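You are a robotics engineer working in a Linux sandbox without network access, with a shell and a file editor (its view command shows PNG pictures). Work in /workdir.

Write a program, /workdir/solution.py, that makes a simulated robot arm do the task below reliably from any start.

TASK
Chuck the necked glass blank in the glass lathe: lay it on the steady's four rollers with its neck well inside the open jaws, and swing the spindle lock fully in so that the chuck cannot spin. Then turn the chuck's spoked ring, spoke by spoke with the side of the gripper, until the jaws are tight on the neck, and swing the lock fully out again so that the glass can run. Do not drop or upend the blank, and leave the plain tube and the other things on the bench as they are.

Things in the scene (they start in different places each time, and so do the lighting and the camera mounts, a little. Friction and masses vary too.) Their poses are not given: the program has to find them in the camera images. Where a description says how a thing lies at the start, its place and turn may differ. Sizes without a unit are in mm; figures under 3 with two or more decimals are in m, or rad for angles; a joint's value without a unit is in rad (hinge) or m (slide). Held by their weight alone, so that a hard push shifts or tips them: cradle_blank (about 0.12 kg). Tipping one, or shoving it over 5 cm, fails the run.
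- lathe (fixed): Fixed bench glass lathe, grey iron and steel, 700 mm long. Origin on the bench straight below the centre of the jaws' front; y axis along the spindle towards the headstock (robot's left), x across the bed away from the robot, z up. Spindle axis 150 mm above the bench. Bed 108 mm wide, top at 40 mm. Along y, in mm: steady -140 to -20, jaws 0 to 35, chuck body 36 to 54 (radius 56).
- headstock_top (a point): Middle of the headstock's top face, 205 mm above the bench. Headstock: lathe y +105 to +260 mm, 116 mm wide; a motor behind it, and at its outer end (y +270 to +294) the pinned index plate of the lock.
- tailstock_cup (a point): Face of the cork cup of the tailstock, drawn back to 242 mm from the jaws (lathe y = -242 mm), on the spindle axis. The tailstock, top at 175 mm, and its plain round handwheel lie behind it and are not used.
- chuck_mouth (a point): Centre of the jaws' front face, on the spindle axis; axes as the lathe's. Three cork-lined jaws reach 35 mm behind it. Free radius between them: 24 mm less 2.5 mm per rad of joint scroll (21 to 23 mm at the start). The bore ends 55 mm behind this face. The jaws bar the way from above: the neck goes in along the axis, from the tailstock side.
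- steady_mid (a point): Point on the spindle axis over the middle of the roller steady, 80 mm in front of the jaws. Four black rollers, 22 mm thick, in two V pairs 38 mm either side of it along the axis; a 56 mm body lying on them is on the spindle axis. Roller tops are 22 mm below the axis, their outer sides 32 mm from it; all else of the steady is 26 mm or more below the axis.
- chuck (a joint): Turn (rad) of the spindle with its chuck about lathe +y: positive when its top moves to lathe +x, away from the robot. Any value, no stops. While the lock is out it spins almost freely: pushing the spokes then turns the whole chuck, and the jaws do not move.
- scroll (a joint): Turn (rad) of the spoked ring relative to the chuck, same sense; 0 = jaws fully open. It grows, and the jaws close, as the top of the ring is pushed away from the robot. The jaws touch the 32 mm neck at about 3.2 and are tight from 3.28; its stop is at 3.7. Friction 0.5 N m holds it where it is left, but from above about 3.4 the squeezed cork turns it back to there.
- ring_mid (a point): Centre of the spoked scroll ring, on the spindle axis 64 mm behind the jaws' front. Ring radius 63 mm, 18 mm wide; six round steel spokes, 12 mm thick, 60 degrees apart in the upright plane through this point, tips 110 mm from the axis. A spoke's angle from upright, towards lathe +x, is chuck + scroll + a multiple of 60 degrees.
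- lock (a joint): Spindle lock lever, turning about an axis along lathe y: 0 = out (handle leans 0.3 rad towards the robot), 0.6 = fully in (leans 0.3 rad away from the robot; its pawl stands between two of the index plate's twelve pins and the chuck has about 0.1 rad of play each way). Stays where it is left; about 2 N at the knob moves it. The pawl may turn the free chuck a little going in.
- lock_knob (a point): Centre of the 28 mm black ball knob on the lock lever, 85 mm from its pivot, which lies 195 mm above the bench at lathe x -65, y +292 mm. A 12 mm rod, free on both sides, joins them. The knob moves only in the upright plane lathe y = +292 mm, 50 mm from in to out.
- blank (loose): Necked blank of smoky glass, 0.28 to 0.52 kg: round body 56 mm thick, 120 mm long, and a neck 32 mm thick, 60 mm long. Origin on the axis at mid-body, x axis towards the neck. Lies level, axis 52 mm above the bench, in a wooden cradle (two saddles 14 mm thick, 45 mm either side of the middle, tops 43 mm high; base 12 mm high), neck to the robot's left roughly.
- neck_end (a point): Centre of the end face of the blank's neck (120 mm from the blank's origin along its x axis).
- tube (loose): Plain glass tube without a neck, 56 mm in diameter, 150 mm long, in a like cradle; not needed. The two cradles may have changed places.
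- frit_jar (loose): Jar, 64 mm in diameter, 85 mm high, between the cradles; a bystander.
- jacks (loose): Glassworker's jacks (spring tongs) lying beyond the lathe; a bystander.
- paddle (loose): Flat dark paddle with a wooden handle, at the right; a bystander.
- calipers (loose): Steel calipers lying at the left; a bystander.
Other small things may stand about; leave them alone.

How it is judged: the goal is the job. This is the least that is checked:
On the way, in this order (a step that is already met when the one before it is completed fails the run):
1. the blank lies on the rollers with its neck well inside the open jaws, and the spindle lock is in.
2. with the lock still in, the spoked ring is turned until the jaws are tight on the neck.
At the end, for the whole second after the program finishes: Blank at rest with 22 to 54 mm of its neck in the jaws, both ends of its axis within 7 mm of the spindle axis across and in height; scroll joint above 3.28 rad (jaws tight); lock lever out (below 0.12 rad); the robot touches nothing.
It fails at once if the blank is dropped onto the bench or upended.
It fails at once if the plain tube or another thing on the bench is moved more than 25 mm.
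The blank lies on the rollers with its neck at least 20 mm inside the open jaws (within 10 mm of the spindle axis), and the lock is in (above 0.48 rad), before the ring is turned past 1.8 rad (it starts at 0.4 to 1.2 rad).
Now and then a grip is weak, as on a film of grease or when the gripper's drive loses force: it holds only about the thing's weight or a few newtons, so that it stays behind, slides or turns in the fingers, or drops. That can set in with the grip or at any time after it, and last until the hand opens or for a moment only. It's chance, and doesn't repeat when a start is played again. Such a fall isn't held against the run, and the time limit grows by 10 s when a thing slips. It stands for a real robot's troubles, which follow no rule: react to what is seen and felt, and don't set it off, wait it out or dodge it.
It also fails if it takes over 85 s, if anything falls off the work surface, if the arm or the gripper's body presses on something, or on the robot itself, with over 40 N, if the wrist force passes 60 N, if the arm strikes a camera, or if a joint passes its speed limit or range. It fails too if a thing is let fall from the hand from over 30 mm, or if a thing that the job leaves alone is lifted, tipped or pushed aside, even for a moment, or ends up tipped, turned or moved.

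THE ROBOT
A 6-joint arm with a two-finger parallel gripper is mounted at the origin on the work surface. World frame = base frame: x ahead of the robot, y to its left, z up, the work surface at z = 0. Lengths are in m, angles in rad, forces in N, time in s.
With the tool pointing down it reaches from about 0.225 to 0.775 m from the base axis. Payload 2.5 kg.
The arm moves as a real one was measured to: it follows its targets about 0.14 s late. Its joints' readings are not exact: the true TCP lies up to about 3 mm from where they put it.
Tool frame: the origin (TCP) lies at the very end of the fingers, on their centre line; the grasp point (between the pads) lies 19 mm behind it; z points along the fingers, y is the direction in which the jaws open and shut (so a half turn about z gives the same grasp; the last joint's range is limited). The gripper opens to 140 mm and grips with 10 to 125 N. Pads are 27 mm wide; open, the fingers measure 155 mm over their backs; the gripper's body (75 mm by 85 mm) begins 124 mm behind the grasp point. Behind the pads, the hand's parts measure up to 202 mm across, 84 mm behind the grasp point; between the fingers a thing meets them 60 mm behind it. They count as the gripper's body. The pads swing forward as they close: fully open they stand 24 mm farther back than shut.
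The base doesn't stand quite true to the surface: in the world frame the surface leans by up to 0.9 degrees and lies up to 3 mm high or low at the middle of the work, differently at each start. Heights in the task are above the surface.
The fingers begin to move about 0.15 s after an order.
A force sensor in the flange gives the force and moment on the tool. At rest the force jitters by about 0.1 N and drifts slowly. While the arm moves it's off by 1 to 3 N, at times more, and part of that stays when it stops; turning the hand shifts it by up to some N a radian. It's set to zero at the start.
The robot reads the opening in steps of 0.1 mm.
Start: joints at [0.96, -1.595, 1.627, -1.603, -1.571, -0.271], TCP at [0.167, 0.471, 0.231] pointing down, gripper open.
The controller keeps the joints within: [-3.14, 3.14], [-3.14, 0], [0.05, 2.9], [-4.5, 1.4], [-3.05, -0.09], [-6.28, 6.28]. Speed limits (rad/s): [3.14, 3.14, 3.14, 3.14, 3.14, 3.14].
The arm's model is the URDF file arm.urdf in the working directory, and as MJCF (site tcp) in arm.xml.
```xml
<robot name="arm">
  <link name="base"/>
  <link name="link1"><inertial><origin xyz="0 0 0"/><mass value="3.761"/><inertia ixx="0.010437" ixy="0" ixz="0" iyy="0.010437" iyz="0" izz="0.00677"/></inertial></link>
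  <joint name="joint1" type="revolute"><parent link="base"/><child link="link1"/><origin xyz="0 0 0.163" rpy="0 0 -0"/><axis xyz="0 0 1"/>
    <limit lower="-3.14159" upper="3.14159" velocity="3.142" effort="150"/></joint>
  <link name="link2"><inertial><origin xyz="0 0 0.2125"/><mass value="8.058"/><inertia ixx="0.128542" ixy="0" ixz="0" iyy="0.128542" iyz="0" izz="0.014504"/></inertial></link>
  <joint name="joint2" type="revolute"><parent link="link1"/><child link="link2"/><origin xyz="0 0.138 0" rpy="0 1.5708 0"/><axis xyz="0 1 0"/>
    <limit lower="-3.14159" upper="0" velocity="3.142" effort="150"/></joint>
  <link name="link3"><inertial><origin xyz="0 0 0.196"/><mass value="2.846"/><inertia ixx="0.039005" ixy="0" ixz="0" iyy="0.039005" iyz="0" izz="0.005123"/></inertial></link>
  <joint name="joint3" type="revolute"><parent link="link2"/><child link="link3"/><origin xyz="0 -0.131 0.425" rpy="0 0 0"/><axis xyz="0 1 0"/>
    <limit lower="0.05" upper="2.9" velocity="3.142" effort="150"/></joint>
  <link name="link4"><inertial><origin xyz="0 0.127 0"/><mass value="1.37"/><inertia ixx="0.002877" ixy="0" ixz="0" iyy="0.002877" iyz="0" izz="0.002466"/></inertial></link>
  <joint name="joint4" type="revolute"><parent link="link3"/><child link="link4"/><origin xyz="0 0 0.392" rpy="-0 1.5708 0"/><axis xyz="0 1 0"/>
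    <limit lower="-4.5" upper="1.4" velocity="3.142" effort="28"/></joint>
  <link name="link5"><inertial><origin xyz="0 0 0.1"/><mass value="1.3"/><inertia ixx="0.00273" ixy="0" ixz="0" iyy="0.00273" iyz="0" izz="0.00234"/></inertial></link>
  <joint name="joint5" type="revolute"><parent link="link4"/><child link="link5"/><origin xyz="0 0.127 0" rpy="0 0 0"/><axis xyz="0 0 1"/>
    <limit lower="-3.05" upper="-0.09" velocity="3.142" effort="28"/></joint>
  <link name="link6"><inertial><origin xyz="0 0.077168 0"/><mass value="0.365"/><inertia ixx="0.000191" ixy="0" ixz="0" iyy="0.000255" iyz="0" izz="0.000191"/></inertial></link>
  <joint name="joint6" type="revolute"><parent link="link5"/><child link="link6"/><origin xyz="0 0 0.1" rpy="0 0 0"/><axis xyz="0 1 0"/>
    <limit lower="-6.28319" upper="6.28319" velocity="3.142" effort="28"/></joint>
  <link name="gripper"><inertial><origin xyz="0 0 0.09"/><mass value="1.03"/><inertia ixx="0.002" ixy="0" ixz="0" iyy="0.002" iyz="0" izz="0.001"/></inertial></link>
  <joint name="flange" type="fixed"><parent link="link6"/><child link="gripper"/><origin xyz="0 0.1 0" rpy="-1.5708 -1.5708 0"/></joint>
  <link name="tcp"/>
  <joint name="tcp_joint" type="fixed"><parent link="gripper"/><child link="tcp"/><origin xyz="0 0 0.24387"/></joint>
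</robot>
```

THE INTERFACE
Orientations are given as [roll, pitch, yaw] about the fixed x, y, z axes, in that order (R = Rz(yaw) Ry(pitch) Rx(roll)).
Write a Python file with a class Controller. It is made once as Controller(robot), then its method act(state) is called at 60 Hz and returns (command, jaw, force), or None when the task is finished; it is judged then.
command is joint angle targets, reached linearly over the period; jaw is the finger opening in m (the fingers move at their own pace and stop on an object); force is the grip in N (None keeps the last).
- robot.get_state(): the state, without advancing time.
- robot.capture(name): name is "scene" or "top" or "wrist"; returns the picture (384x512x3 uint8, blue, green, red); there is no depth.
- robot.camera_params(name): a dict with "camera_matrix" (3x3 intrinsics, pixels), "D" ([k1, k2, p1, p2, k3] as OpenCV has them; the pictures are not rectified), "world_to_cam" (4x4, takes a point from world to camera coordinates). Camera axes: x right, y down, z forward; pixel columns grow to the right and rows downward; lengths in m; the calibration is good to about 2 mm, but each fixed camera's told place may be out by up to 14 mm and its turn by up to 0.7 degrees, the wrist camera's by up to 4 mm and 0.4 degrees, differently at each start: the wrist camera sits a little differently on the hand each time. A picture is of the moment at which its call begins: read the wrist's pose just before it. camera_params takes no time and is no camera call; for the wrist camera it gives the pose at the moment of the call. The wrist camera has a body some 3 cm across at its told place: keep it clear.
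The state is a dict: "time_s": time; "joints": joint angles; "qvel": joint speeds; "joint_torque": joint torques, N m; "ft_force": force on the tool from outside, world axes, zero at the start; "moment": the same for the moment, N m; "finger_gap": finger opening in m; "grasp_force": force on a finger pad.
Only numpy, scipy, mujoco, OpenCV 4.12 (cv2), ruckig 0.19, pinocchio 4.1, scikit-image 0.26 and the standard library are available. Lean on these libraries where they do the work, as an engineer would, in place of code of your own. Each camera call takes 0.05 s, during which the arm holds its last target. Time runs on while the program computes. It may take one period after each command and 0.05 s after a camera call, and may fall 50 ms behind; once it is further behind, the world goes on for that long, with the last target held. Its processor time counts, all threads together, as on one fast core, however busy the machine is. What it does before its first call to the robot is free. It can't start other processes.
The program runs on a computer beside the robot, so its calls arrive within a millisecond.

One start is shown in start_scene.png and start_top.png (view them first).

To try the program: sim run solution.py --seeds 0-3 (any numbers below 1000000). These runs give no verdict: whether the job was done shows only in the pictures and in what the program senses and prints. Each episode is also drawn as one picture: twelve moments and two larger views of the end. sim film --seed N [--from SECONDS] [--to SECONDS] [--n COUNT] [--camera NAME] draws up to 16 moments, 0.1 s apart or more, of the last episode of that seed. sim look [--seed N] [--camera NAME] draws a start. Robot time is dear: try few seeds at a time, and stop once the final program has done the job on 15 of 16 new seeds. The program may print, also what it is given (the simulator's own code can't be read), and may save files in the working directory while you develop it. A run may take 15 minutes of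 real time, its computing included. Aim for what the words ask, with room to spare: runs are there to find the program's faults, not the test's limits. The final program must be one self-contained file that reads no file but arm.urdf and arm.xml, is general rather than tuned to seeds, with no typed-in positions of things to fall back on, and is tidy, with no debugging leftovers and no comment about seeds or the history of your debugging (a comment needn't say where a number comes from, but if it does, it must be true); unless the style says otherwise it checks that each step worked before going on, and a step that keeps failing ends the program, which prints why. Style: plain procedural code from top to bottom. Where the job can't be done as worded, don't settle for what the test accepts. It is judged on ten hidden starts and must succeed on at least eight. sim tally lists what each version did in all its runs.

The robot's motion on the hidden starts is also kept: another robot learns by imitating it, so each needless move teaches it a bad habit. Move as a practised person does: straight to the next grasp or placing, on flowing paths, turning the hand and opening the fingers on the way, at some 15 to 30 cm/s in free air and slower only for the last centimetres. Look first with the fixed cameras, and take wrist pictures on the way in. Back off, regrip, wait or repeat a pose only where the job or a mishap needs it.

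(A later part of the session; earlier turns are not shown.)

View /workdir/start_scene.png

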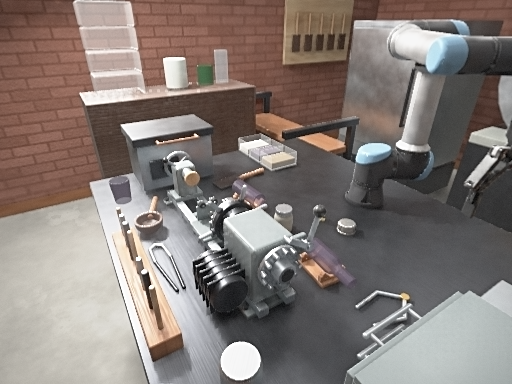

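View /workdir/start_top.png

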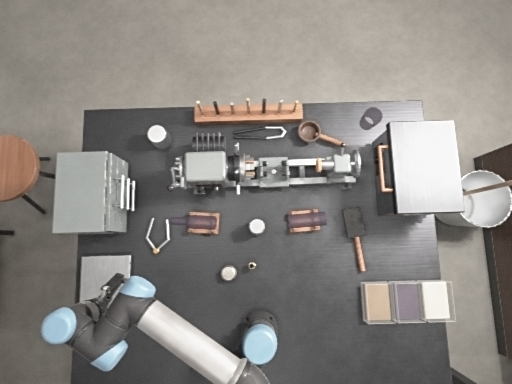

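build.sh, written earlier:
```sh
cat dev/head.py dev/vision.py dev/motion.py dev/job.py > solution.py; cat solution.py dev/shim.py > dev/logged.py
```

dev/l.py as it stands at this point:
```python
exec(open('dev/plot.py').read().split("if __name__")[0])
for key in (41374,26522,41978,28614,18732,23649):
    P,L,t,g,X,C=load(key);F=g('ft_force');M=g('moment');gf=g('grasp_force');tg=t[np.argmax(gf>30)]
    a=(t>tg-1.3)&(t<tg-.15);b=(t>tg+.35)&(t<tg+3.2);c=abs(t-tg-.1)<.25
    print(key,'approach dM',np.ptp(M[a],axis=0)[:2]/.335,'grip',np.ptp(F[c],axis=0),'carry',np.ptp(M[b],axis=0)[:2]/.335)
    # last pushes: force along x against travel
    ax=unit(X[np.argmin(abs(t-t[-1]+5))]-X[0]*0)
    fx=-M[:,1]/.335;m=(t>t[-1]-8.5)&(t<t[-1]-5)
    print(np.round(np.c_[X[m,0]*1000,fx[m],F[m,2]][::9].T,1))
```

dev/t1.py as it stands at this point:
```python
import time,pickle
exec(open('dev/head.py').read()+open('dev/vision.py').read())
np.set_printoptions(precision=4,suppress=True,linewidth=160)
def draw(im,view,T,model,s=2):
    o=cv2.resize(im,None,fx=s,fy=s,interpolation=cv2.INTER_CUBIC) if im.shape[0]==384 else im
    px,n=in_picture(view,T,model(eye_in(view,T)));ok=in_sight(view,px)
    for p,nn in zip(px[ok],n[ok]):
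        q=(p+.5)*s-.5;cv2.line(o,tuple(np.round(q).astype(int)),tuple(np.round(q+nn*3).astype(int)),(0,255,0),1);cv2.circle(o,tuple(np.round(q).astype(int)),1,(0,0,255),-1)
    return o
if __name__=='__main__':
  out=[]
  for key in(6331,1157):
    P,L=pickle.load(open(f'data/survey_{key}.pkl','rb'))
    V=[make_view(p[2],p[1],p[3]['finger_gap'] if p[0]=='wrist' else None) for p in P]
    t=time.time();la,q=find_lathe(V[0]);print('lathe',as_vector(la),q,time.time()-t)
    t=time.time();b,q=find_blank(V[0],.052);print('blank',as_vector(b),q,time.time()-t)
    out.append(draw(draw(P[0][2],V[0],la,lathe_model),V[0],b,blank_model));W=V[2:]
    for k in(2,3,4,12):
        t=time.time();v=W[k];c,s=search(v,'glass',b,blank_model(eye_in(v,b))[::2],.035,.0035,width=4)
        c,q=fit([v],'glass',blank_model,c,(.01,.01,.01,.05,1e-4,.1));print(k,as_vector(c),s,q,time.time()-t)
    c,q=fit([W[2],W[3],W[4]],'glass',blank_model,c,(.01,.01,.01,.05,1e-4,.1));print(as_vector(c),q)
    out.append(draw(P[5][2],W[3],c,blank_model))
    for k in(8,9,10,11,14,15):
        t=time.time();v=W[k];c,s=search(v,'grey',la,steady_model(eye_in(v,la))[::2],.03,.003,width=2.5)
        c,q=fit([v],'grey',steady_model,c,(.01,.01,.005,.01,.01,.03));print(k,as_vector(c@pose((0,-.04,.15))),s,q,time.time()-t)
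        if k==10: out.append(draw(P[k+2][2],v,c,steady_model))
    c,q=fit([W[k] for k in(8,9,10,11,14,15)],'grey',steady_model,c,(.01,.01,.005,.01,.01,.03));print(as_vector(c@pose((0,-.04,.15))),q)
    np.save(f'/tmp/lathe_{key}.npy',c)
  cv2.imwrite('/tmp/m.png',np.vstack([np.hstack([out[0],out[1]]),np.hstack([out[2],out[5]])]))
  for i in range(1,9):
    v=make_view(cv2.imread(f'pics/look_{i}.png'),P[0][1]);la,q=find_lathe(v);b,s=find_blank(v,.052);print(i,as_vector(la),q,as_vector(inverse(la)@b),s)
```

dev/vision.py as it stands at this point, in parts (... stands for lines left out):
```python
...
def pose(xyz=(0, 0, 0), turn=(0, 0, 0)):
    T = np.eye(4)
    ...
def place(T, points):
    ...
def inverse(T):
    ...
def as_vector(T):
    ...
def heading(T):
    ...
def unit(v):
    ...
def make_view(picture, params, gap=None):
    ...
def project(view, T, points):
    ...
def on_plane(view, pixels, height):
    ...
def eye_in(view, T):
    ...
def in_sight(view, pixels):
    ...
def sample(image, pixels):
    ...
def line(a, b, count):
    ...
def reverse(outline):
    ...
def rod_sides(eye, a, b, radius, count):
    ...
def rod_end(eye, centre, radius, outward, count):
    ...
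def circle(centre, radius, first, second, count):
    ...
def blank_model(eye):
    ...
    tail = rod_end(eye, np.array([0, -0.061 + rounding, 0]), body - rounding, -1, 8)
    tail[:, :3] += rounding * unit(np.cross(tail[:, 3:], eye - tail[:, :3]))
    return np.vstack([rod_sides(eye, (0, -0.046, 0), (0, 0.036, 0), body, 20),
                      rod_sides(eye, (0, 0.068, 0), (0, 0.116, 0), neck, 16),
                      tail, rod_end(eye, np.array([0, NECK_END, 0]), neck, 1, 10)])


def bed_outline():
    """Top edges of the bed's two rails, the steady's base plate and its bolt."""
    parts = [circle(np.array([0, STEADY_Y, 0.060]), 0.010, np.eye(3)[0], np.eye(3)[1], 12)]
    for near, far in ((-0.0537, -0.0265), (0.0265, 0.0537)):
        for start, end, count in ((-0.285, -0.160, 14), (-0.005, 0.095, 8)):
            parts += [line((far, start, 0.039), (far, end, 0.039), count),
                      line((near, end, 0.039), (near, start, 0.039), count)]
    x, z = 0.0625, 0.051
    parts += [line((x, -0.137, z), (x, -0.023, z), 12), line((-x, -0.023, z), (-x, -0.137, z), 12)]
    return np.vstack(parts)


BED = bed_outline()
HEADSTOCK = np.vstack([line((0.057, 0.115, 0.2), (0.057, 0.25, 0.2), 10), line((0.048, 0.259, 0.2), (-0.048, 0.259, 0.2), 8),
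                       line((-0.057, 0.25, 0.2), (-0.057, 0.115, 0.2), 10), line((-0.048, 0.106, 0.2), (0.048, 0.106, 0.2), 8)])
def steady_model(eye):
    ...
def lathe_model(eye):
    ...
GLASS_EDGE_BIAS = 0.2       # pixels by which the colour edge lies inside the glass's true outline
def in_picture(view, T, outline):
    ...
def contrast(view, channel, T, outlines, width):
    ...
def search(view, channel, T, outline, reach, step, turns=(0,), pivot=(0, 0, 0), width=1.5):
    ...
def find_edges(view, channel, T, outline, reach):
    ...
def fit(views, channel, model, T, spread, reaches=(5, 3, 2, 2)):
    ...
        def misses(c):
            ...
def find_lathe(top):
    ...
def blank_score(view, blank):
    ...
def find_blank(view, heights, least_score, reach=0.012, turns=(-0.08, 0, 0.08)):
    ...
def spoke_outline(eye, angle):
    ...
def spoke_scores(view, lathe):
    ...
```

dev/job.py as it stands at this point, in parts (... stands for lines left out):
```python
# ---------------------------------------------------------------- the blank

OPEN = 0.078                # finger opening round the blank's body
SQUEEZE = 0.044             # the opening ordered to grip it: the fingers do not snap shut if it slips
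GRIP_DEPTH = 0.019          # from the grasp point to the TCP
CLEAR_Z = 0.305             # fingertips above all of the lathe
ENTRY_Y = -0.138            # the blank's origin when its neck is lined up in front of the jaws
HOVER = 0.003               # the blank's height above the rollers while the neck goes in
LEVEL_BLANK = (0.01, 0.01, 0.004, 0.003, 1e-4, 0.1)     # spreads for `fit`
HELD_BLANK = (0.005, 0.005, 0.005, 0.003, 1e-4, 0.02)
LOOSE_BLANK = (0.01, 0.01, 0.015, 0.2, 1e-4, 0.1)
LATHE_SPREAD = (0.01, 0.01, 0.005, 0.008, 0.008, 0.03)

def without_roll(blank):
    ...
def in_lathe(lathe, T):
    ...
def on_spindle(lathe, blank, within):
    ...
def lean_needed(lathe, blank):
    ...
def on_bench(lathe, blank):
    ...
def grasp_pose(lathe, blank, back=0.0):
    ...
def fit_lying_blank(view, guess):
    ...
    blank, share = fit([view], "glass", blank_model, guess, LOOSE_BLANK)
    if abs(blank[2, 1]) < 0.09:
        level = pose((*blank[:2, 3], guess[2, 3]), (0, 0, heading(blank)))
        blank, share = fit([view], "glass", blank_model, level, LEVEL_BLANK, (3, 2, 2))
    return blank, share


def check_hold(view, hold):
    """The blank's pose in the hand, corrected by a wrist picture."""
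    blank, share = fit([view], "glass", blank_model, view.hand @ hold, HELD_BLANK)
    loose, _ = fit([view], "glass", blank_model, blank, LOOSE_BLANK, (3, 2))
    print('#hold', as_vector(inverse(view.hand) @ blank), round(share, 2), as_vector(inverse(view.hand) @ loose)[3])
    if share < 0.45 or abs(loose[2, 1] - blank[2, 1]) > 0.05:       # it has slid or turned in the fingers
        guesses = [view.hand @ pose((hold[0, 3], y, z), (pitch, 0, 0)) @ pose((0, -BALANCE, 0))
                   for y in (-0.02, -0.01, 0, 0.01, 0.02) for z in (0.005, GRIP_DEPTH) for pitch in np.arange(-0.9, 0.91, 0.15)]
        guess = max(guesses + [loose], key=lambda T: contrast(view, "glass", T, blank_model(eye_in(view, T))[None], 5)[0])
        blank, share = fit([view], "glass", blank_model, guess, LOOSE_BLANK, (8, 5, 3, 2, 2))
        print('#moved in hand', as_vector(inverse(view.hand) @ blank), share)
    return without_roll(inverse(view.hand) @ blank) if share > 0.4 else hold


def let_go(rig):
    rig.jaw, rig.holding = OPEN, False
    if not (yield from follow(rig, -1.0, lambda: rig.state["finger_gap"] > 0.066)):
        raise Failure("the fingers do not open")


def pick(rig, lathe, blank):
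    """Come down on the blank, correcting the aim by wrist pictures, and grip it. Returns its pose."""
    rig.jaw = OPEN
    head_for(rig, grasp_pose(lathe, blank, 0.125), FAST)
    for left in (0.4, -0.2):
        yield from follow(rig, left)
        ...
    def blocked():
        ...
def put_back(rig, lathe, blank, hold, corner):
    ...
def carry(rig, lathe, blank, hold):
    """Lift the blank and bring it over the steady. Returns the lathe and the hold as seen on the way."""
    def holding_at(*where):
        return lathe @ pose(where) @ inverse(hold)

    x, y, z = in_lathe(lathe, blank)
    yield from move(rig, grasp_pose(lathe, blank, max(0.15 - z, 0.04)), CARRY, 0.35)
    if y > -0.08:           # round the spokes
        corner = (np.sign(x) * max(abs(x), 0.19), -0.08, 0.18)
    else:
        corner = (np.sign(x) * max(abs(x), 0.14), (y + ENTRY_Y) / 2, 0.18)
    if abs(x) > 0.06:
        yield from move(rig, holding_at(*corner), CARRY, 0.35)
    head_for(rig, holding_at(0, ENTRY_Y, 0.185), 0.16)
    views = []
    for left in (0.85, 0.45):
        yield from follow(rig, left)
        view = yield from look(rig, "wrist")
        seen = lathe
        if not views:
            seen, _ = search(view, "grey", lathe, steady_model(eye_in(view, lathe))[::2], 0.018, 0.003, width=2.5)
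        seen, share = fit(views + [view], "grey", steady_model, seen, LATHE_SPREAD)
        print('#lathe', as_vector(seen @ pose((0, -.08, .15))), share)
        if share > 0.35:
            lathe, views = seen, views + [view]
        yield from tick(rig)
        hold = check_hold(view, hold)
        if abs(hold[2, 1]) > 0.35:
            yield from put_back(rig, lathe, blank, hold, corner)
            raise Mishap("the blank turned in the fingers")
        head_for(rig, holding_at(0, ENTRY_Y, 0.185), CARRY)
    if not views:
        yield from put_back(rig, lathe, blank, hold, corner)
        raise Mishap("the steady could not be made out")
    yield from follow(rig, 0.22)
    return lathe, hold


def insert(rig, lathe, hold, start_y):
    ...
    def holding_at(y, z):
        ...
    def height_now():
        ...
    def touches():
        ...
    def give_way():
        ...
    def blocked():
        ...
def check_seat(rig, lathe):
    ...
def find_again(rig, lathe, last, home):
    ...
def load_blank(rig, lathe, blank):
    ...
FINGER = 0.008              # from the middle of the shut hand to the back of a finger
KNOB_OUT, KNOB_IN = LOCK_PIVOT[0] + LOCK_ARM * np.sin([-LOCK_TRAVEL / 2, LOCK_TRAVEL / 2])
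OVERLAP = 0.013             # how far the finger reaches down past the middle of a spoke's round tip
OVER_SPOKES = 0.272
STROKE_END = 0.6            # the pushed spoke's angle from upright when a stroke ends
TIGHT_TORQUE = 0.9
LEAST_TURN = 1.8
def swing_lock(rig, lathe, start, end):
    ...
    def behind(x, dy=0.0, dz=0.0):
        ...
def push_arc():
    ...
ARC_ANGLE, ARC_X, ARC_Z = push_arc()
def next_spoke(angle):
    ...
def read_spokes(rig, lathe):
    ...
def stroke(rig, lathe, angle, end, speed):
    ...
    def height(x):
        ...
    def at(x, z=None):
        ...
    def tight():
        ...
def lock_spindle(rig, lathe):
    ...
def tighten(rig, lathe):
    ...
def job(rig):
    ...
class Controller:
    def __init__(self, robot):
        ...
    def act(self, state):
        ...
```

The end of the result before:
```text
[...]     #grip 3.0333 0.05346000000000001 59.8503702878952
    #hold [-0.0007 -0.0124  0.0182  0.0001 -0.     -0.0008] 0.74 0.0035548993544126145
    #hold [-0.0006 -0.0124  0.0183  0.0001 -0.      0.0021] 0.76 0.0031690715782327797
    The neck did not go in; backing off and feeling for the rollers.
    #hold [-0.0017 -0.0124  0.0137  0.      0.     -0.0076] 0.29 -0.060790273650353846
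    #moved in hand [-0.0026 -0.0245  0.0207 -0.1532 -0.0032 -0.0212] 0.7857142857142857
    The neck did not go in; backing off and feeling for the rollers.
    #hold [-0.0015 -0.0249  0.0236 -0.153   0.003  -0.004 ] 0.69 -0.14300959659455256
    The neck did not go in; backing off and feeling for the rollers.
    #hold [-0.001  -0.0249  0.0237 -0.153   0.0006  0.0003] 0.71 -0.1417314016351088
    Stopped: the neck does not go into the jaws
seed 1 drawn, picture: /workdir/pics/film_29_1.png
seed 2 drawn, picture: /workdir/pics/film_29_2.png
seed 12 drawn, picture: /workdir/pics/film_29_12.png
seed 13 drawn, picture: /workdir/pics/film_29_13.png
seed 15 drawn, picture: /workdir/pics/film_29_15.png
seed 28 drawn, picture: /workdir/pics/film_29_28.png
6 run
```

```bash
cd /workdir; python3 dev/plot.py 26522 6 13; cp /tmp/m.png /tmp/m2.png; cp /tmp/p.png /tmp/p2.png; python3 dev/plot.py 23649 7 15; python3 -c "
import cv2,numpy as np
a=cv2.imread('/tmp/p.png');b=cv2.imread('/tmp/p2.png');cv2.imwrite('/tmp/p.png',np.vstack([a[:920],b[230:1150]]))
cv2.imwrite('/tmp/m.png',np.vstack([cv2.imread('/tmp/m.png'),cv2.imread('/tmp/m2.png')]))"
```

View /tmp/p.png

View /tmp/m.png

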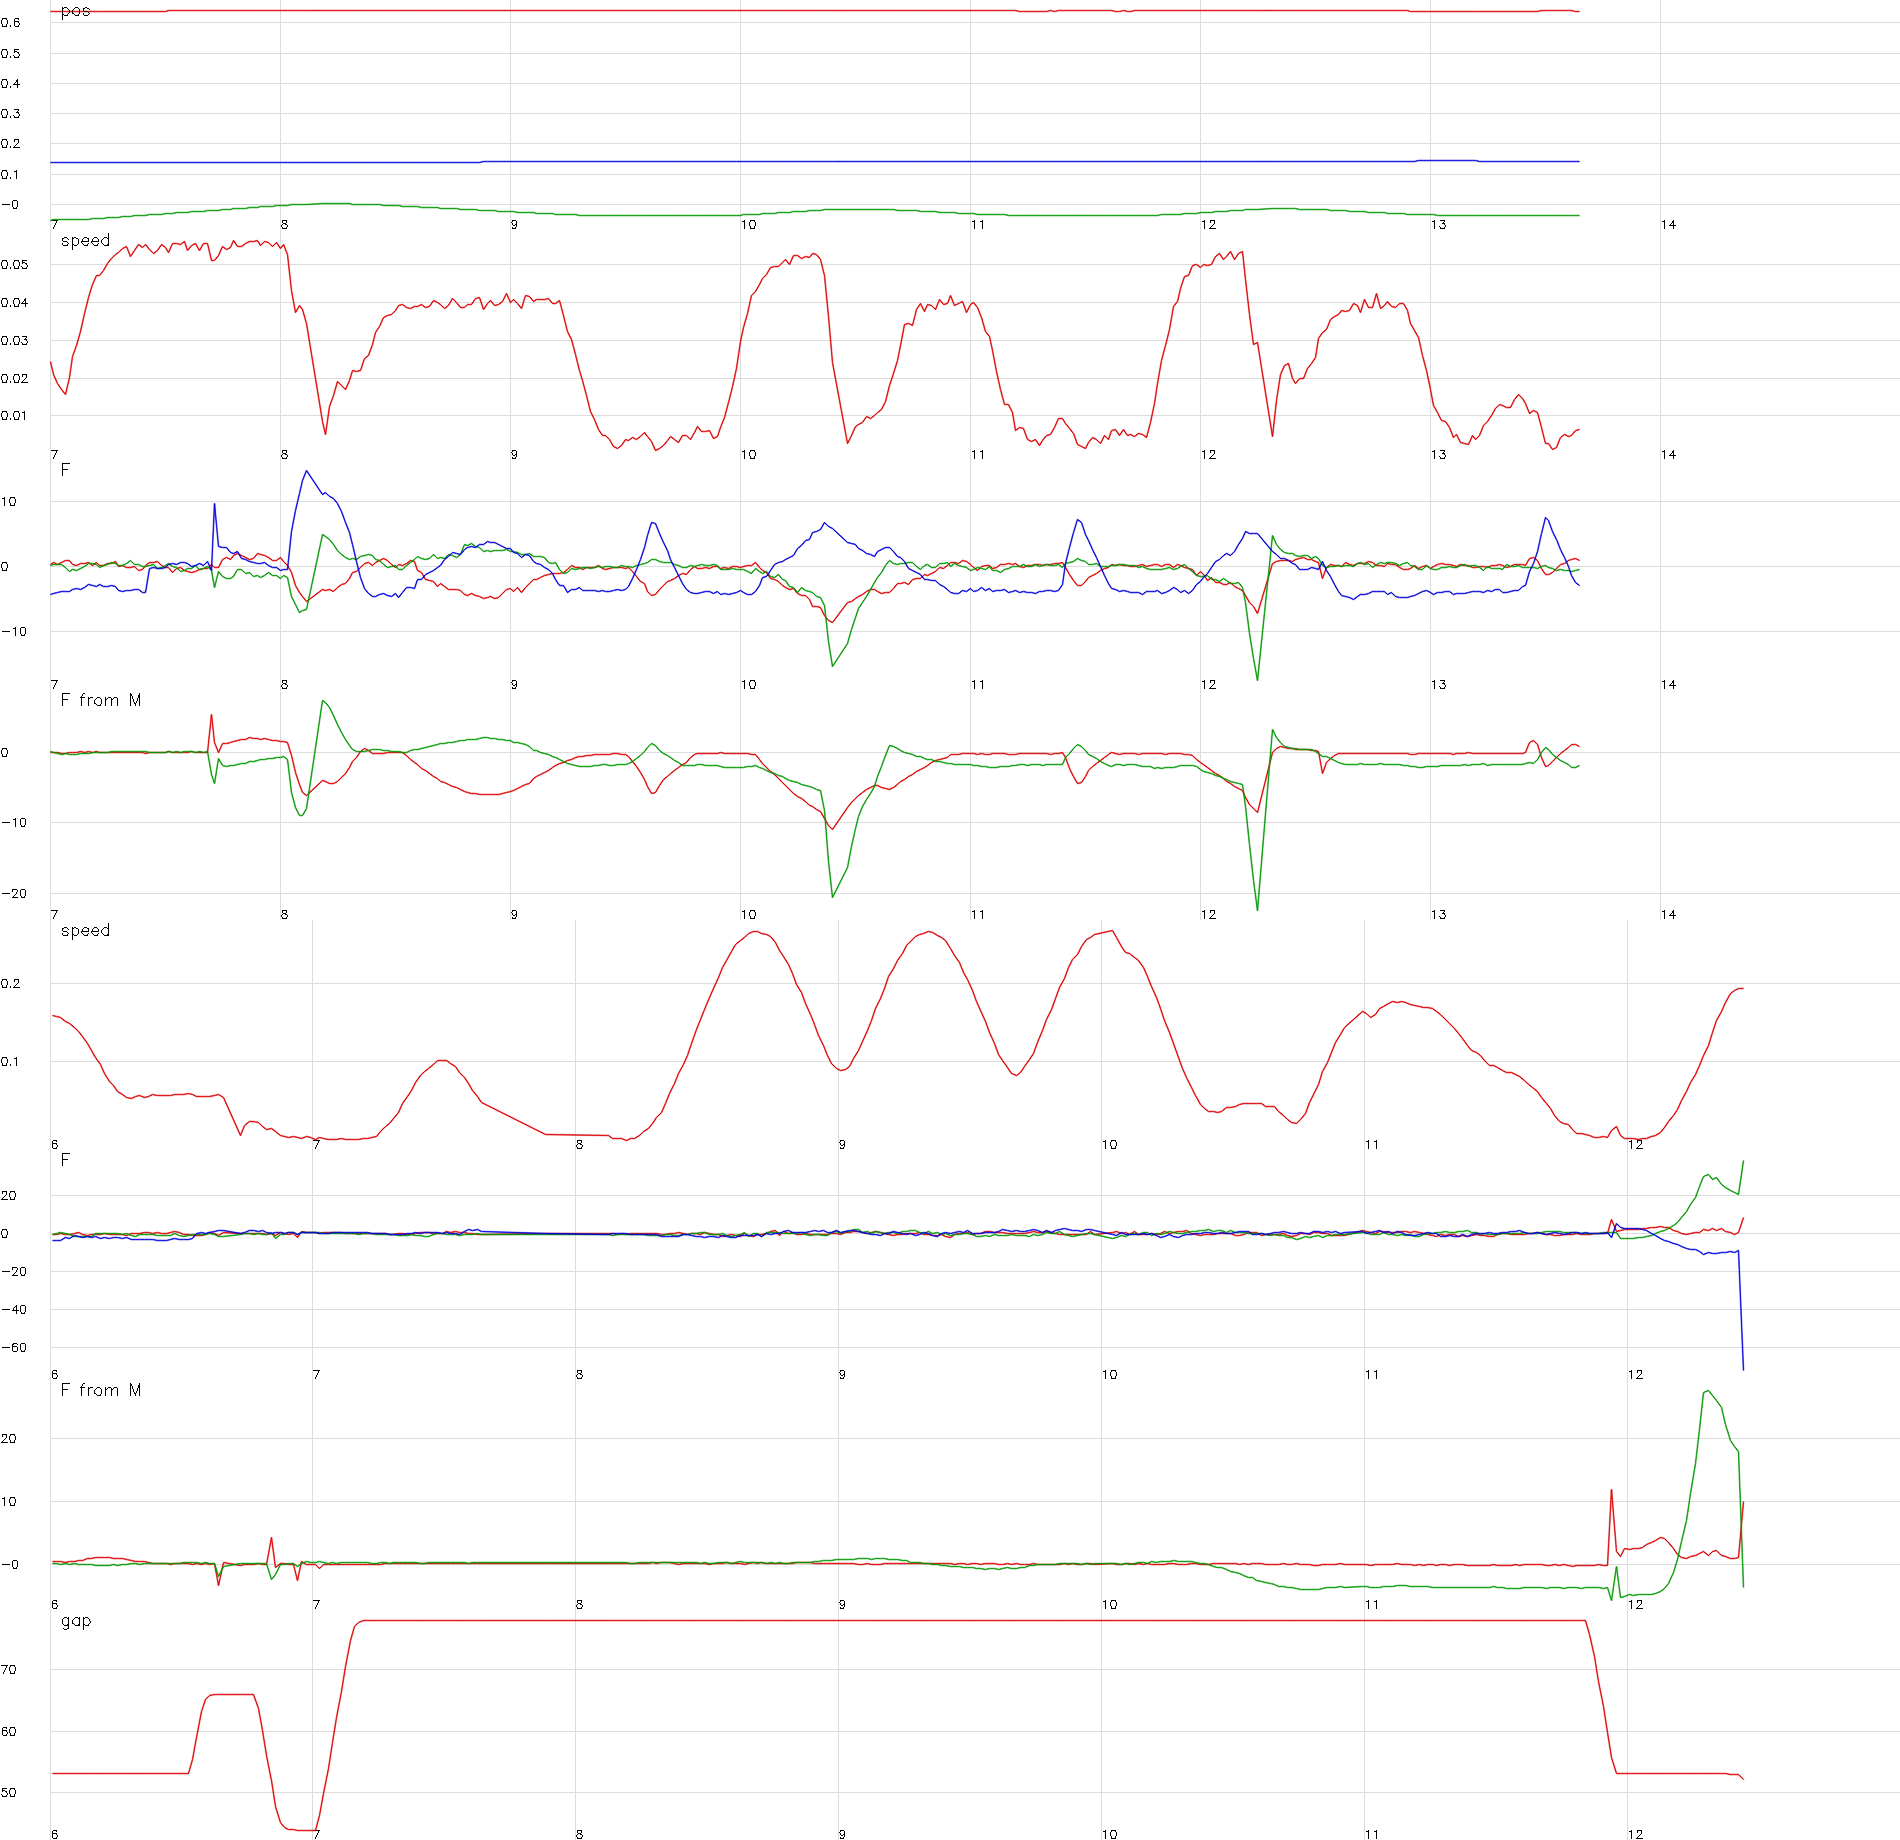

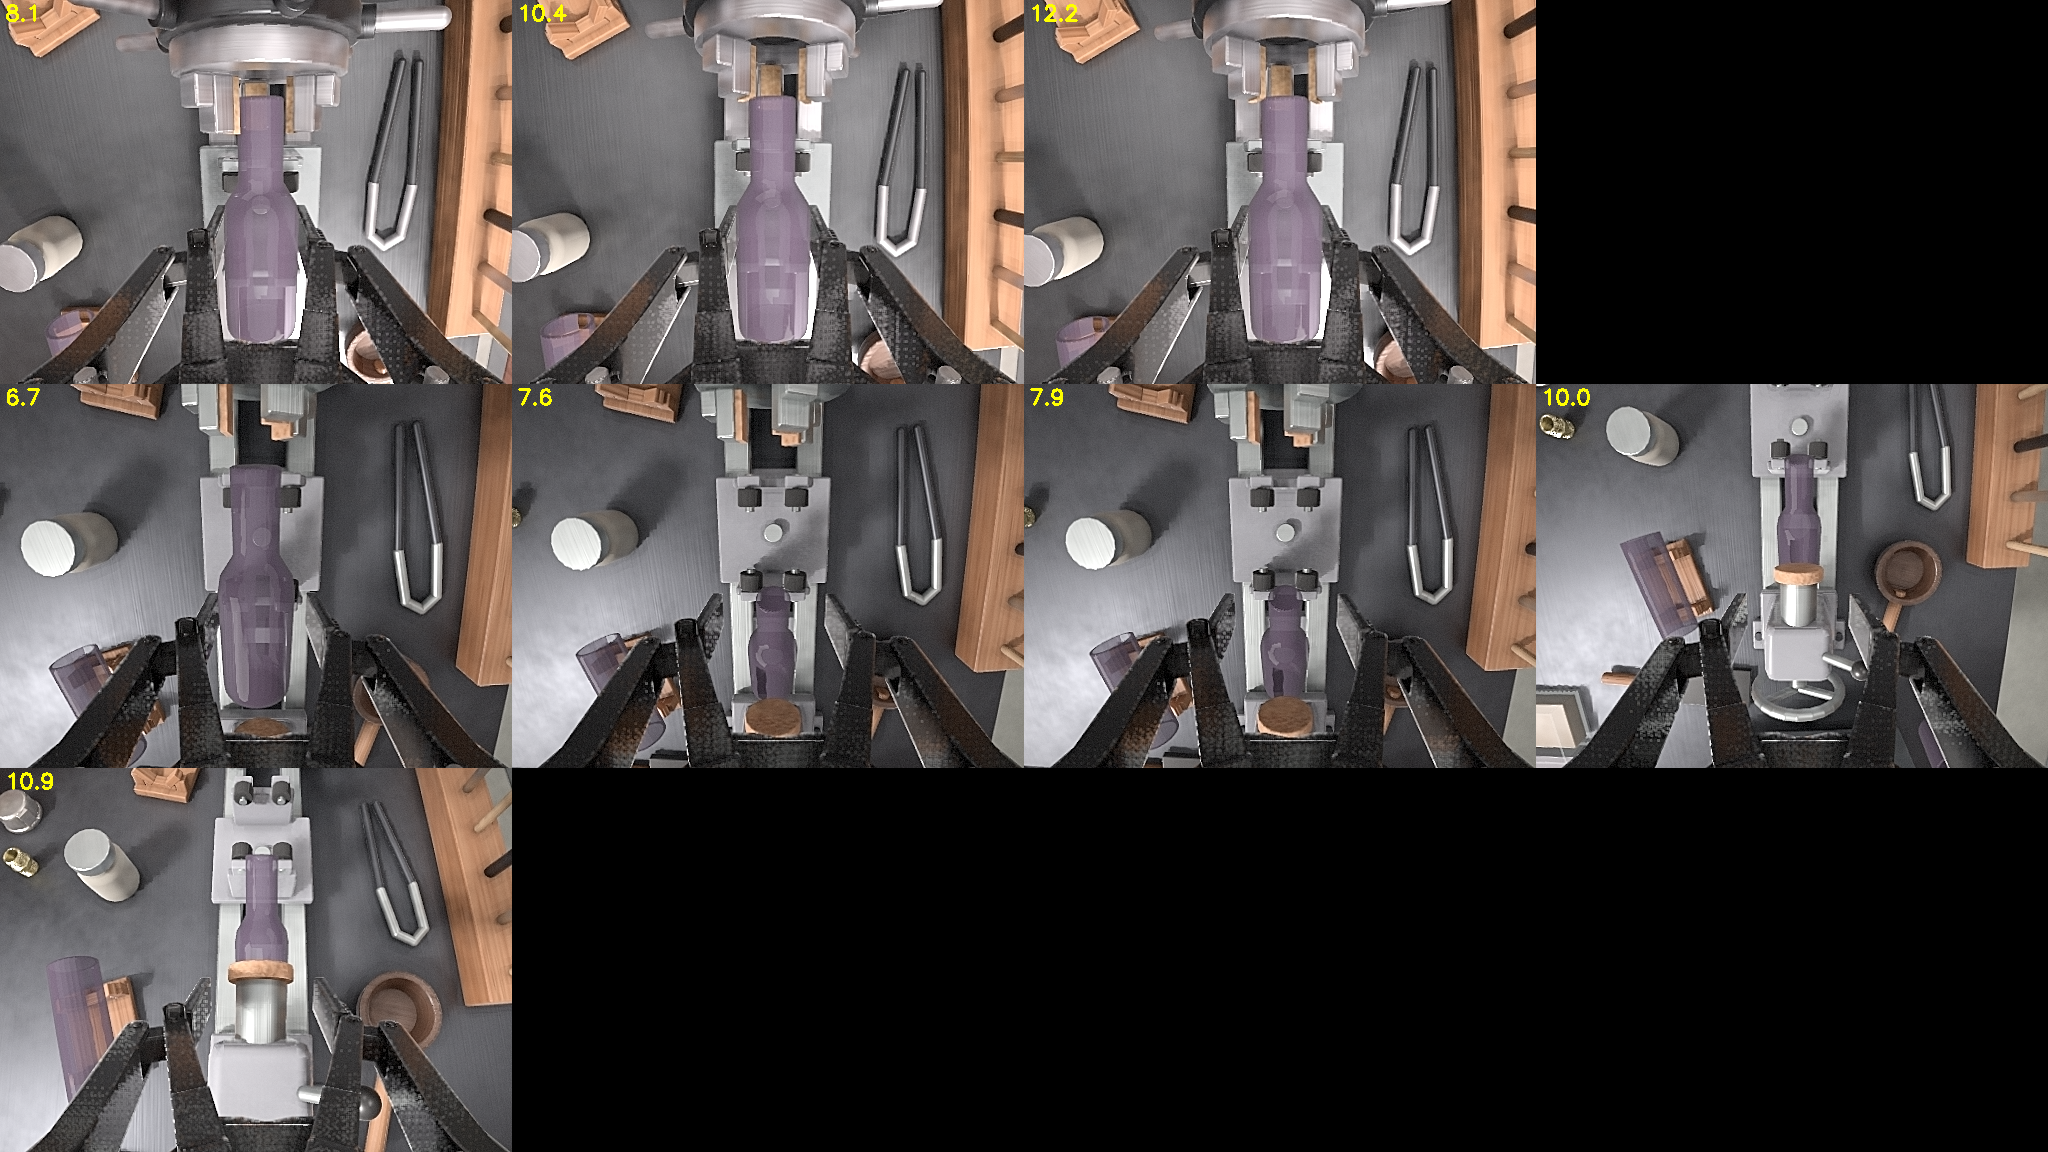

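```bash
cd /workdir; cat > dev/l.py <<'E'
exec(open('dev/plot.py').read().split("if __name__")[0])
import glob
def held_model(eye):
    o=blank_model(eye);return o[(o[:,1]<-.008)|(o[:,1]>.03)]
for f in sorted(glob.glob('data/log_*')):
    key=f[9:-4];P,L,t,g,X,C=load(key)
    for p in P:
        if p[0]=='wrist' and p[3]['grasp_force']>40:
            v=make_view(p[2],p[1],p[3]['finger_gap']);H=hand_at(p[3]['joints']);r=[]
            for m,gap in((blank_model,.053),(held_model,.08)):
                v.gap=gap
                b,q=fit([v],'glass',m,H@pose((0,-.012,.019)),HELD_BLANK)
                gs=[H@pose((0,y,z),(pi,0,0))@pose((0,-BALANCE,0)) for y in(-.02,-.01,0,.01,.02) for z in(.005,.019) for pi in np.arange(-.9,.91,.15)]
                gs=max(gs+[b],key=lambda T:contrast(v,'glass',T,m(eye_in(v,T))[None],5)[0])
                c,q2=fit([v],'glass',m,gs,LOOSE_BLANK,(8,5,3,2,2));a=as_vector(inverse(H)@c)
                r.append(f"lev z {as_vector(inverse(H)@b)[2]*1000:5.1f} q {q:.2f} | y {a[1]*1000:5.1f} z {a[2]*1000:5.1f} p {a[3]:6.3f} q {q2:.2f}")
            print(key,f"{p[3]['time_s']:5.1f}",'  ||  '.join(r))
E
python3 dev/l.py
```

```text
1157  10.8 lev z  24.7 q 0.86 | y -11.6 z  18.2 p  0.079 q 0.81  ||  lev z  23.1 q 0.64 | y -11.6 z  18.3 p  0.076 q 0.77
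1157  11.2 lev z  23.7 q 0.77 | y -11.5 z  18.0 p  0.073 q 0.73  ||  lev z  20.5 q 0.68 | y -11.5 z  18.2 p  0.074 q 0.74
23649   5.6 lev z  18.2 q 0.78 | y -13.0 z  23.6 p -0.042 q 0.71  ||  lev z  18.2 q 0.76 | y -12.4 z  18.2 p  0.005 q 0.87
23649   6.0 lev z  18.1 q 0.72 | y -12.4 z  18.2 p  0.003 q 0.67  ||  lev z  18.4 q 0.71 | y -12.5 z  18.2 p  0.001 q 0.74
23649   8.1 lev z  12.9 q 0.34 | y -24.6 z  21.4 p -0.157 q 0.79  ||  lev z  13.6 q 0.29 | y -20.9 z  12.1 p -0.014 q 0.52
23649  10.4 lev z  20.2 q 0.25 | y -25.1 z  21.7 p -0.121 q 0.69  ||  lev z  16.2 q 0.33 | y -20.4 z  14.1 p -0.044 q 0.59
23649  12.2 lev z  12.7 q 0.35 | y -25.1 z  21.9 p -0.128 q 0.74  ||  lev z  14.3 q 0.43 | y -20.4 z  14.3 p -0.044 q 0.64
26522   5.4 lev z  18.7 q 0.63 | y -11.9 z  18.8 p -0.007 q 0.74  ||  lev z  18.8 q 0.68 | y -11.9 z  18.7 p -0.006 q 0.70
26522   5.8 lev z  19.2 q 0.70 | y -12.0 z  18.8 p  0.005 q 0.76  ||  lev z  19.1 q 0.68 | y -12.0 z  19.0 p  0.001 q 0.67
41374  11.5 lev z  25.0 q 0.81 | y -12.0 z  19.8 p  0.072 q 0.57  ||  lev z  22.7 q 0.73 | y -12.1 z  19.8 p  0.066 q 0.62
41374  11.9 lev z  24.8 q 0.72 | y -12.1 z  19.8 p  0.066 q 0.68  ||  lev z  22.9 q 0.56 | y -13.4 z  32.4 p -0.052 q 0.63
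41374  12.9 lev z  26.8 q 0.79 | y -12.0 z  20.5 p  0.081 q 0.83  ||  lev z  20.2 q 0.55 | y -12.1 z  20.6 p  0.083 q 0.90
41374  13.8 lev z  25.9 q 0.81 | y -12.1 z  20.0 p  0.068 q 0.81  ||  lev z  20.4 q 0.62 | y -12.1 z  20.2 p  0.068 q 0.84
41978   5.5 lev z  18.4 q 0.72 | y -12.3 z  18.2 p -0.002 q 0.87  ||  lev z  18.1 q 0.71 | y -12.2 z  18.2 p  0.001 q 0.71
41978   5.9 lev z  18.5 q 0.73 | y -12.3 z  18.5 p  0.007 q 0.78  ||  lev z  18.9 q 0.77 | y -12.3 z  18.9 p  0.005 q 0.77
```

```bash
cd /workdir; python3 - <<'E'
s=open('dev/vision.py').read()
s=s.replace('''def bed_outline''','''def held_blank_model(eye):
    """The blank without the stretch where the pads press on it."""
    outline = blank_model(eye)
    return outline[abs(outline[:, 1] - BALANCE) > 0.019]


def bed_outline''')
open('dev/vision.py','w').write(s)
s=open('dev/job.py').read()
a=s.index("def check_hold");b=s.index("def let_go")
s=s[:a]+'''def check_hold(view, hold):
    """The blank's pose in the hand, corrected by a wrist picture."""
    view = SimpleNamespace(**{**vars(view), "gap": OPEN})       # the body's sides show behind the pads
    blank, share = fit([view], "glass", held_blank_model, view.hand @ hold, HELD_BLANK)
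    starts = [blank]
    if share < 0.5:
        guesses = [view.hand @ pose((hold[0, 3], y, z), (pitch, 0, 0)) @ pose((0, -BALANCE, 0))
                   for y in (-0.02, -0.01, 0, 0.01, 0.02) for z in (0.005, GRIP_DEPTH)
                   for pitch in np.arange(-0.9, 0.91, 0.15)]
        outlines = [held_blank_model(eye_in(view, guess))[None] for guess in guesses]
        starts.append(guesses[np.argmax([contrast(view, "glass", *pair, 5) for pair in zip(guesses, outlines)])])
    loose, loose_share = max((fit([view], "glass", held_blank_model, start, LOOSE_BLANK, (8, 5, 3, 2)) for start in starts),
                             key=lambda result: result[1])
    print('#hold', as_vector(inverse(view.hand) @ blank), round(share, 2), as_vector(inverse(view.hand) @ loose)[1:4], round(loose_share, 2))
    if share < 0.5 or (abs(loose[2, 1] - blank[2, 1]) > 0.03 and loose_share > share - 0.05):
        blank, share = loose, loose_share       # it has slid or turned in the fingers
        print('#moved')
    return without_roll(inverse(view.hand) @ blank) if share > 0.4 else hold


'''+s[b:]
s=s.replace('''    yield from move(rig, grasp_pose(lathe, blank, max(0.15 - z, 0.04)), CARRY, 0.35)
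''','''    lift = grasp_pose(lathe, blank, max(0.15 - z, 0.04))
    if abs(x) < 0.06:       # it has fallen on the lathe: draw it from under the tailstock's cup, then straight up
        drawn = grasp_pose(lathe, blank, 0.008) @ pose((0, max(CUP_Y + 0.085 - y, 0), 0))
        yield from move(rig, drawn, 0.08, 0.1)
        lift = pose((0, 0, max(0.18 - drawn[2, 3], 0.02))) @ drawn
    yield from move(rig, lift, CARRY, 0.35)
''')
s=s.replace("ENTRY_Y = -0.138            # the blank's origin when its neck is lined up in front of the jaws","ABOVE_Y = -0.138            # the blank's origin when it comes over the steady\nENTRY_Y = -0.128            # and when it is down, its neck lined up in front of the jaws")
s=s.replace("holding_at(0, ENTRY_Y, 0.185)","holding_at(0, ABOVE_Y, 0.185)").replace("(y + ENTRY_Y) / 2","(y + ABOVE_Y) / 2")
s=s.replace('''        if not views:
            seen, _ = search''','''        if not views and abs(x) > 0.06:
            seen, _ = search''').replace('''    if not views:
        yield from put_back''','''    if not views and abs(x) > 0.06:
        yield from put_back''')
open('dev/job.py','w').write(s)
s=open('dev/head.py').read().replace("RING_Y =","CUP_Y = -0.242\nRING_Y =");open('dev/head.py','w').write(s)
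E
sh dev/build.sh; cat dev/logged.py dev/fault.py > dev/faulty.py; sim run dev/faulty.py --seeds 2,12,28 | grep -v -e '#top' -e key | cut -c1-210
```

```text
seed 2: ran (15.99 s, 0.33 s of it while the program computed)
  peaks (forces smoothed over 0.04 s; joint_speed as a share of its limit): {'wrist_N': 8.63, 'joint_speed': 0.52}
  printed:
    #b1 [ 0.4047  0.1737  0.05    0.0001 -0.     -0.2469] 0.8461538461538461 1.0
    #b2 [ 0.404   0.1759  0.0515 -0.      0.     -0.2444] 0.6333333333333333
    #grip 3.175 0.05346000000000001 59.72253084182739
    Trying again: the blank slipped out of the fingers.
    #again 5.6417 wrist [ 0.3391  0.0468  0.0312  0.0001 -0.     -0.6486]
    #again 5.8 wrist [ 0.3391  0.0467  0.0298  0.0002 -0.0001 -0.646 ]
    #b1 [ 0.3369  0.0457  0.0283  0.0002 -0.0001 -0.6547] 0.7555555555555555 1.0
    #b2 [ 0.3367  0.0465  0.0302  0.0889 -0.0302 -0.6557] 0.6444444444444445
    #grip 9.375 0.05332800000000001 59.6610452234745
    #lathe [ 0.583  -0.0563  0.1482 -0.     -0.0079 -0.0781] 0.7027027027027027
    #hold [ 0.0016 -0.0124  0.0149 -0.0003 -0.      0.0002] 0.69 [-0.0124  0.0159 -0.0359] 0.61
    #lathe [ 0.5834 -0.0565  0.1465  0.003  -0.0129 -0.0695] 0.6588628762541806
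    #hold [ 0.0015 -0.0126  0.0149 -0.0009 -0.     -0.0028] 0.64 [-0.0123  0.0146 -0.0219] 0.56
    #slide force [-4.2167 -1.2319  7.8524]
    #set 13.975 True [-0.0003 -0.0842  0.1532] [-4.1074 -1.1234  7.6463]
    #seated [-0.0012 -0.0837  0.1527 -0.0006 -0.     -0.0012] 0.6333333333333333
    The blank lies on the rollers, its neck 36 mm in the jaws.
    ok, stop test
seed 12: ran (12.89 s, 0.17 s of it while the program computed)
  peaks (forces smoothed over 0.04 s; joint_speed as a share of its limit): {'wrist_N': 18.32, 'joint_speed': 0.26}
  printed:
    #b1 [ 0.4694  0.1901  0.05   -0.0001  0.     -0.289 ] 0.671875 1.0
    #b2 [ 0.4687  0.1913  0.0532 -0.0002  0.     -0.2864] 0.7444444444444445
    #grip 3.275 0.05319600000000001 60.77489376068115
    #lathe [ 0.6033 -0.011   0.154  -0.0047 -0.0025 -0.0571] 0.6
    #hold [-0.0001 -0.0117  0.0191  0.0001 -0.     -0.0016] 0.72 [-0.0118  0.0194  0.0028] 0.73
    #lathe [ 0.6033 -0.0107  0.1537 -0.0076 -0.0052 -0.0552] 0.6810035842293907
    #hold [-0.0001 -0.0118  0.0186  0.0001 -0.     -0.0032] 0.77 [-0.0118  0.0188  0.0034] 0.74
    #hold [ 0.0002 -0.0064  0.0165  0.0002  0.     -0.0404] 0.5 [-0.0147  0.0083  0.0802] 0.79
    #moved
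    #touch early 0.153
    The neck did not go in; backing off and feeling for the rollers.
    #hold [-0.0015 -0.0154  0.0055  0.0803 -0.0014 -0.0638] 0.39 [-0.0196  0.0065  0.2303] 0.74
    #moved
    #slide force [-0.7673 -0.5772  1.1144]
    #set 10.875 True [-0.0003 -0.0801  0.1518] [-2.511  -1.0817  5.1106]
    #seated [-0.0011 -0.0793  0.1507 -0.      0.     -0.0016] 0.4888888888888889
    The blank lies on the rollers, its neck 41 mm in the jaws.
    ok, stop test
seed 28: ran (13.22 s, 0.23 s of it while the program computed)
  peaks (forces smoothed over 0.04 s; joint_speed as a share of its limit): {'wrist_N': 15.89, 'joint_speed': 0.39}
  printed:
    #b1 [ 0.4211  0.2414  0.05   -0.     -0.      0.3997] 0.796875 1.0
    #b2 [ 0.4195  0.2427  0.052  -0.     -0.      0.3998] 0.6333333333333333
    #grip 3.1083 0.05346000000000001 59.82654511928558
    #lathe [ 0.6403 -0.0066  0.1527 -0.0015 -0.0097 -0.087 ] 0.7163120567375887
    #hold [-0.0008 -0.0125  0.0189  0.0001  0.      0.0002] 0.78 [-0.0125  0.019   0.0018] 0.76
    #lathe [ 0.6404 -0.0067  0.152  -0.0012 -0.0142 -0.0837] 0.6821428571428572
    #hold [-0.0007 -0.0124  0.0187  0.0001 -0.      0.0013] 0.72 [-0.0123  0.0187 -0.0032] 0.74
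    The neck did not go in; backing off and feeling for the rollers.
    #hold [-0.0007 -0.0124  0.0145 -0.0001  0.     -0.003 ] 0.38 [-0.0244  0.0135 -0.0308] 0.69
    #moved
    #slide force [-0.0159  0.3713  0.2076]
    #set 11.1917 True [-0.0002 -0.0803  0.1492] [-1.6971 -0.507   5.1832]
    #seated [ 0.0002 -0.0826  0.1485  0.0031  0.      0.0023] 0.5777777777777777
    The blank lies on the rollers, its neck 37 mm in the jaws.
    ok, stop test
seed 2 drawn, picture: /workdir/pics/film_32_2.png
seed 12 drawn, picture: /workdir/pics/film_32_12.png
seed 28 drawn, picture: /workdir/pics/film_32_28.png
3 run
```

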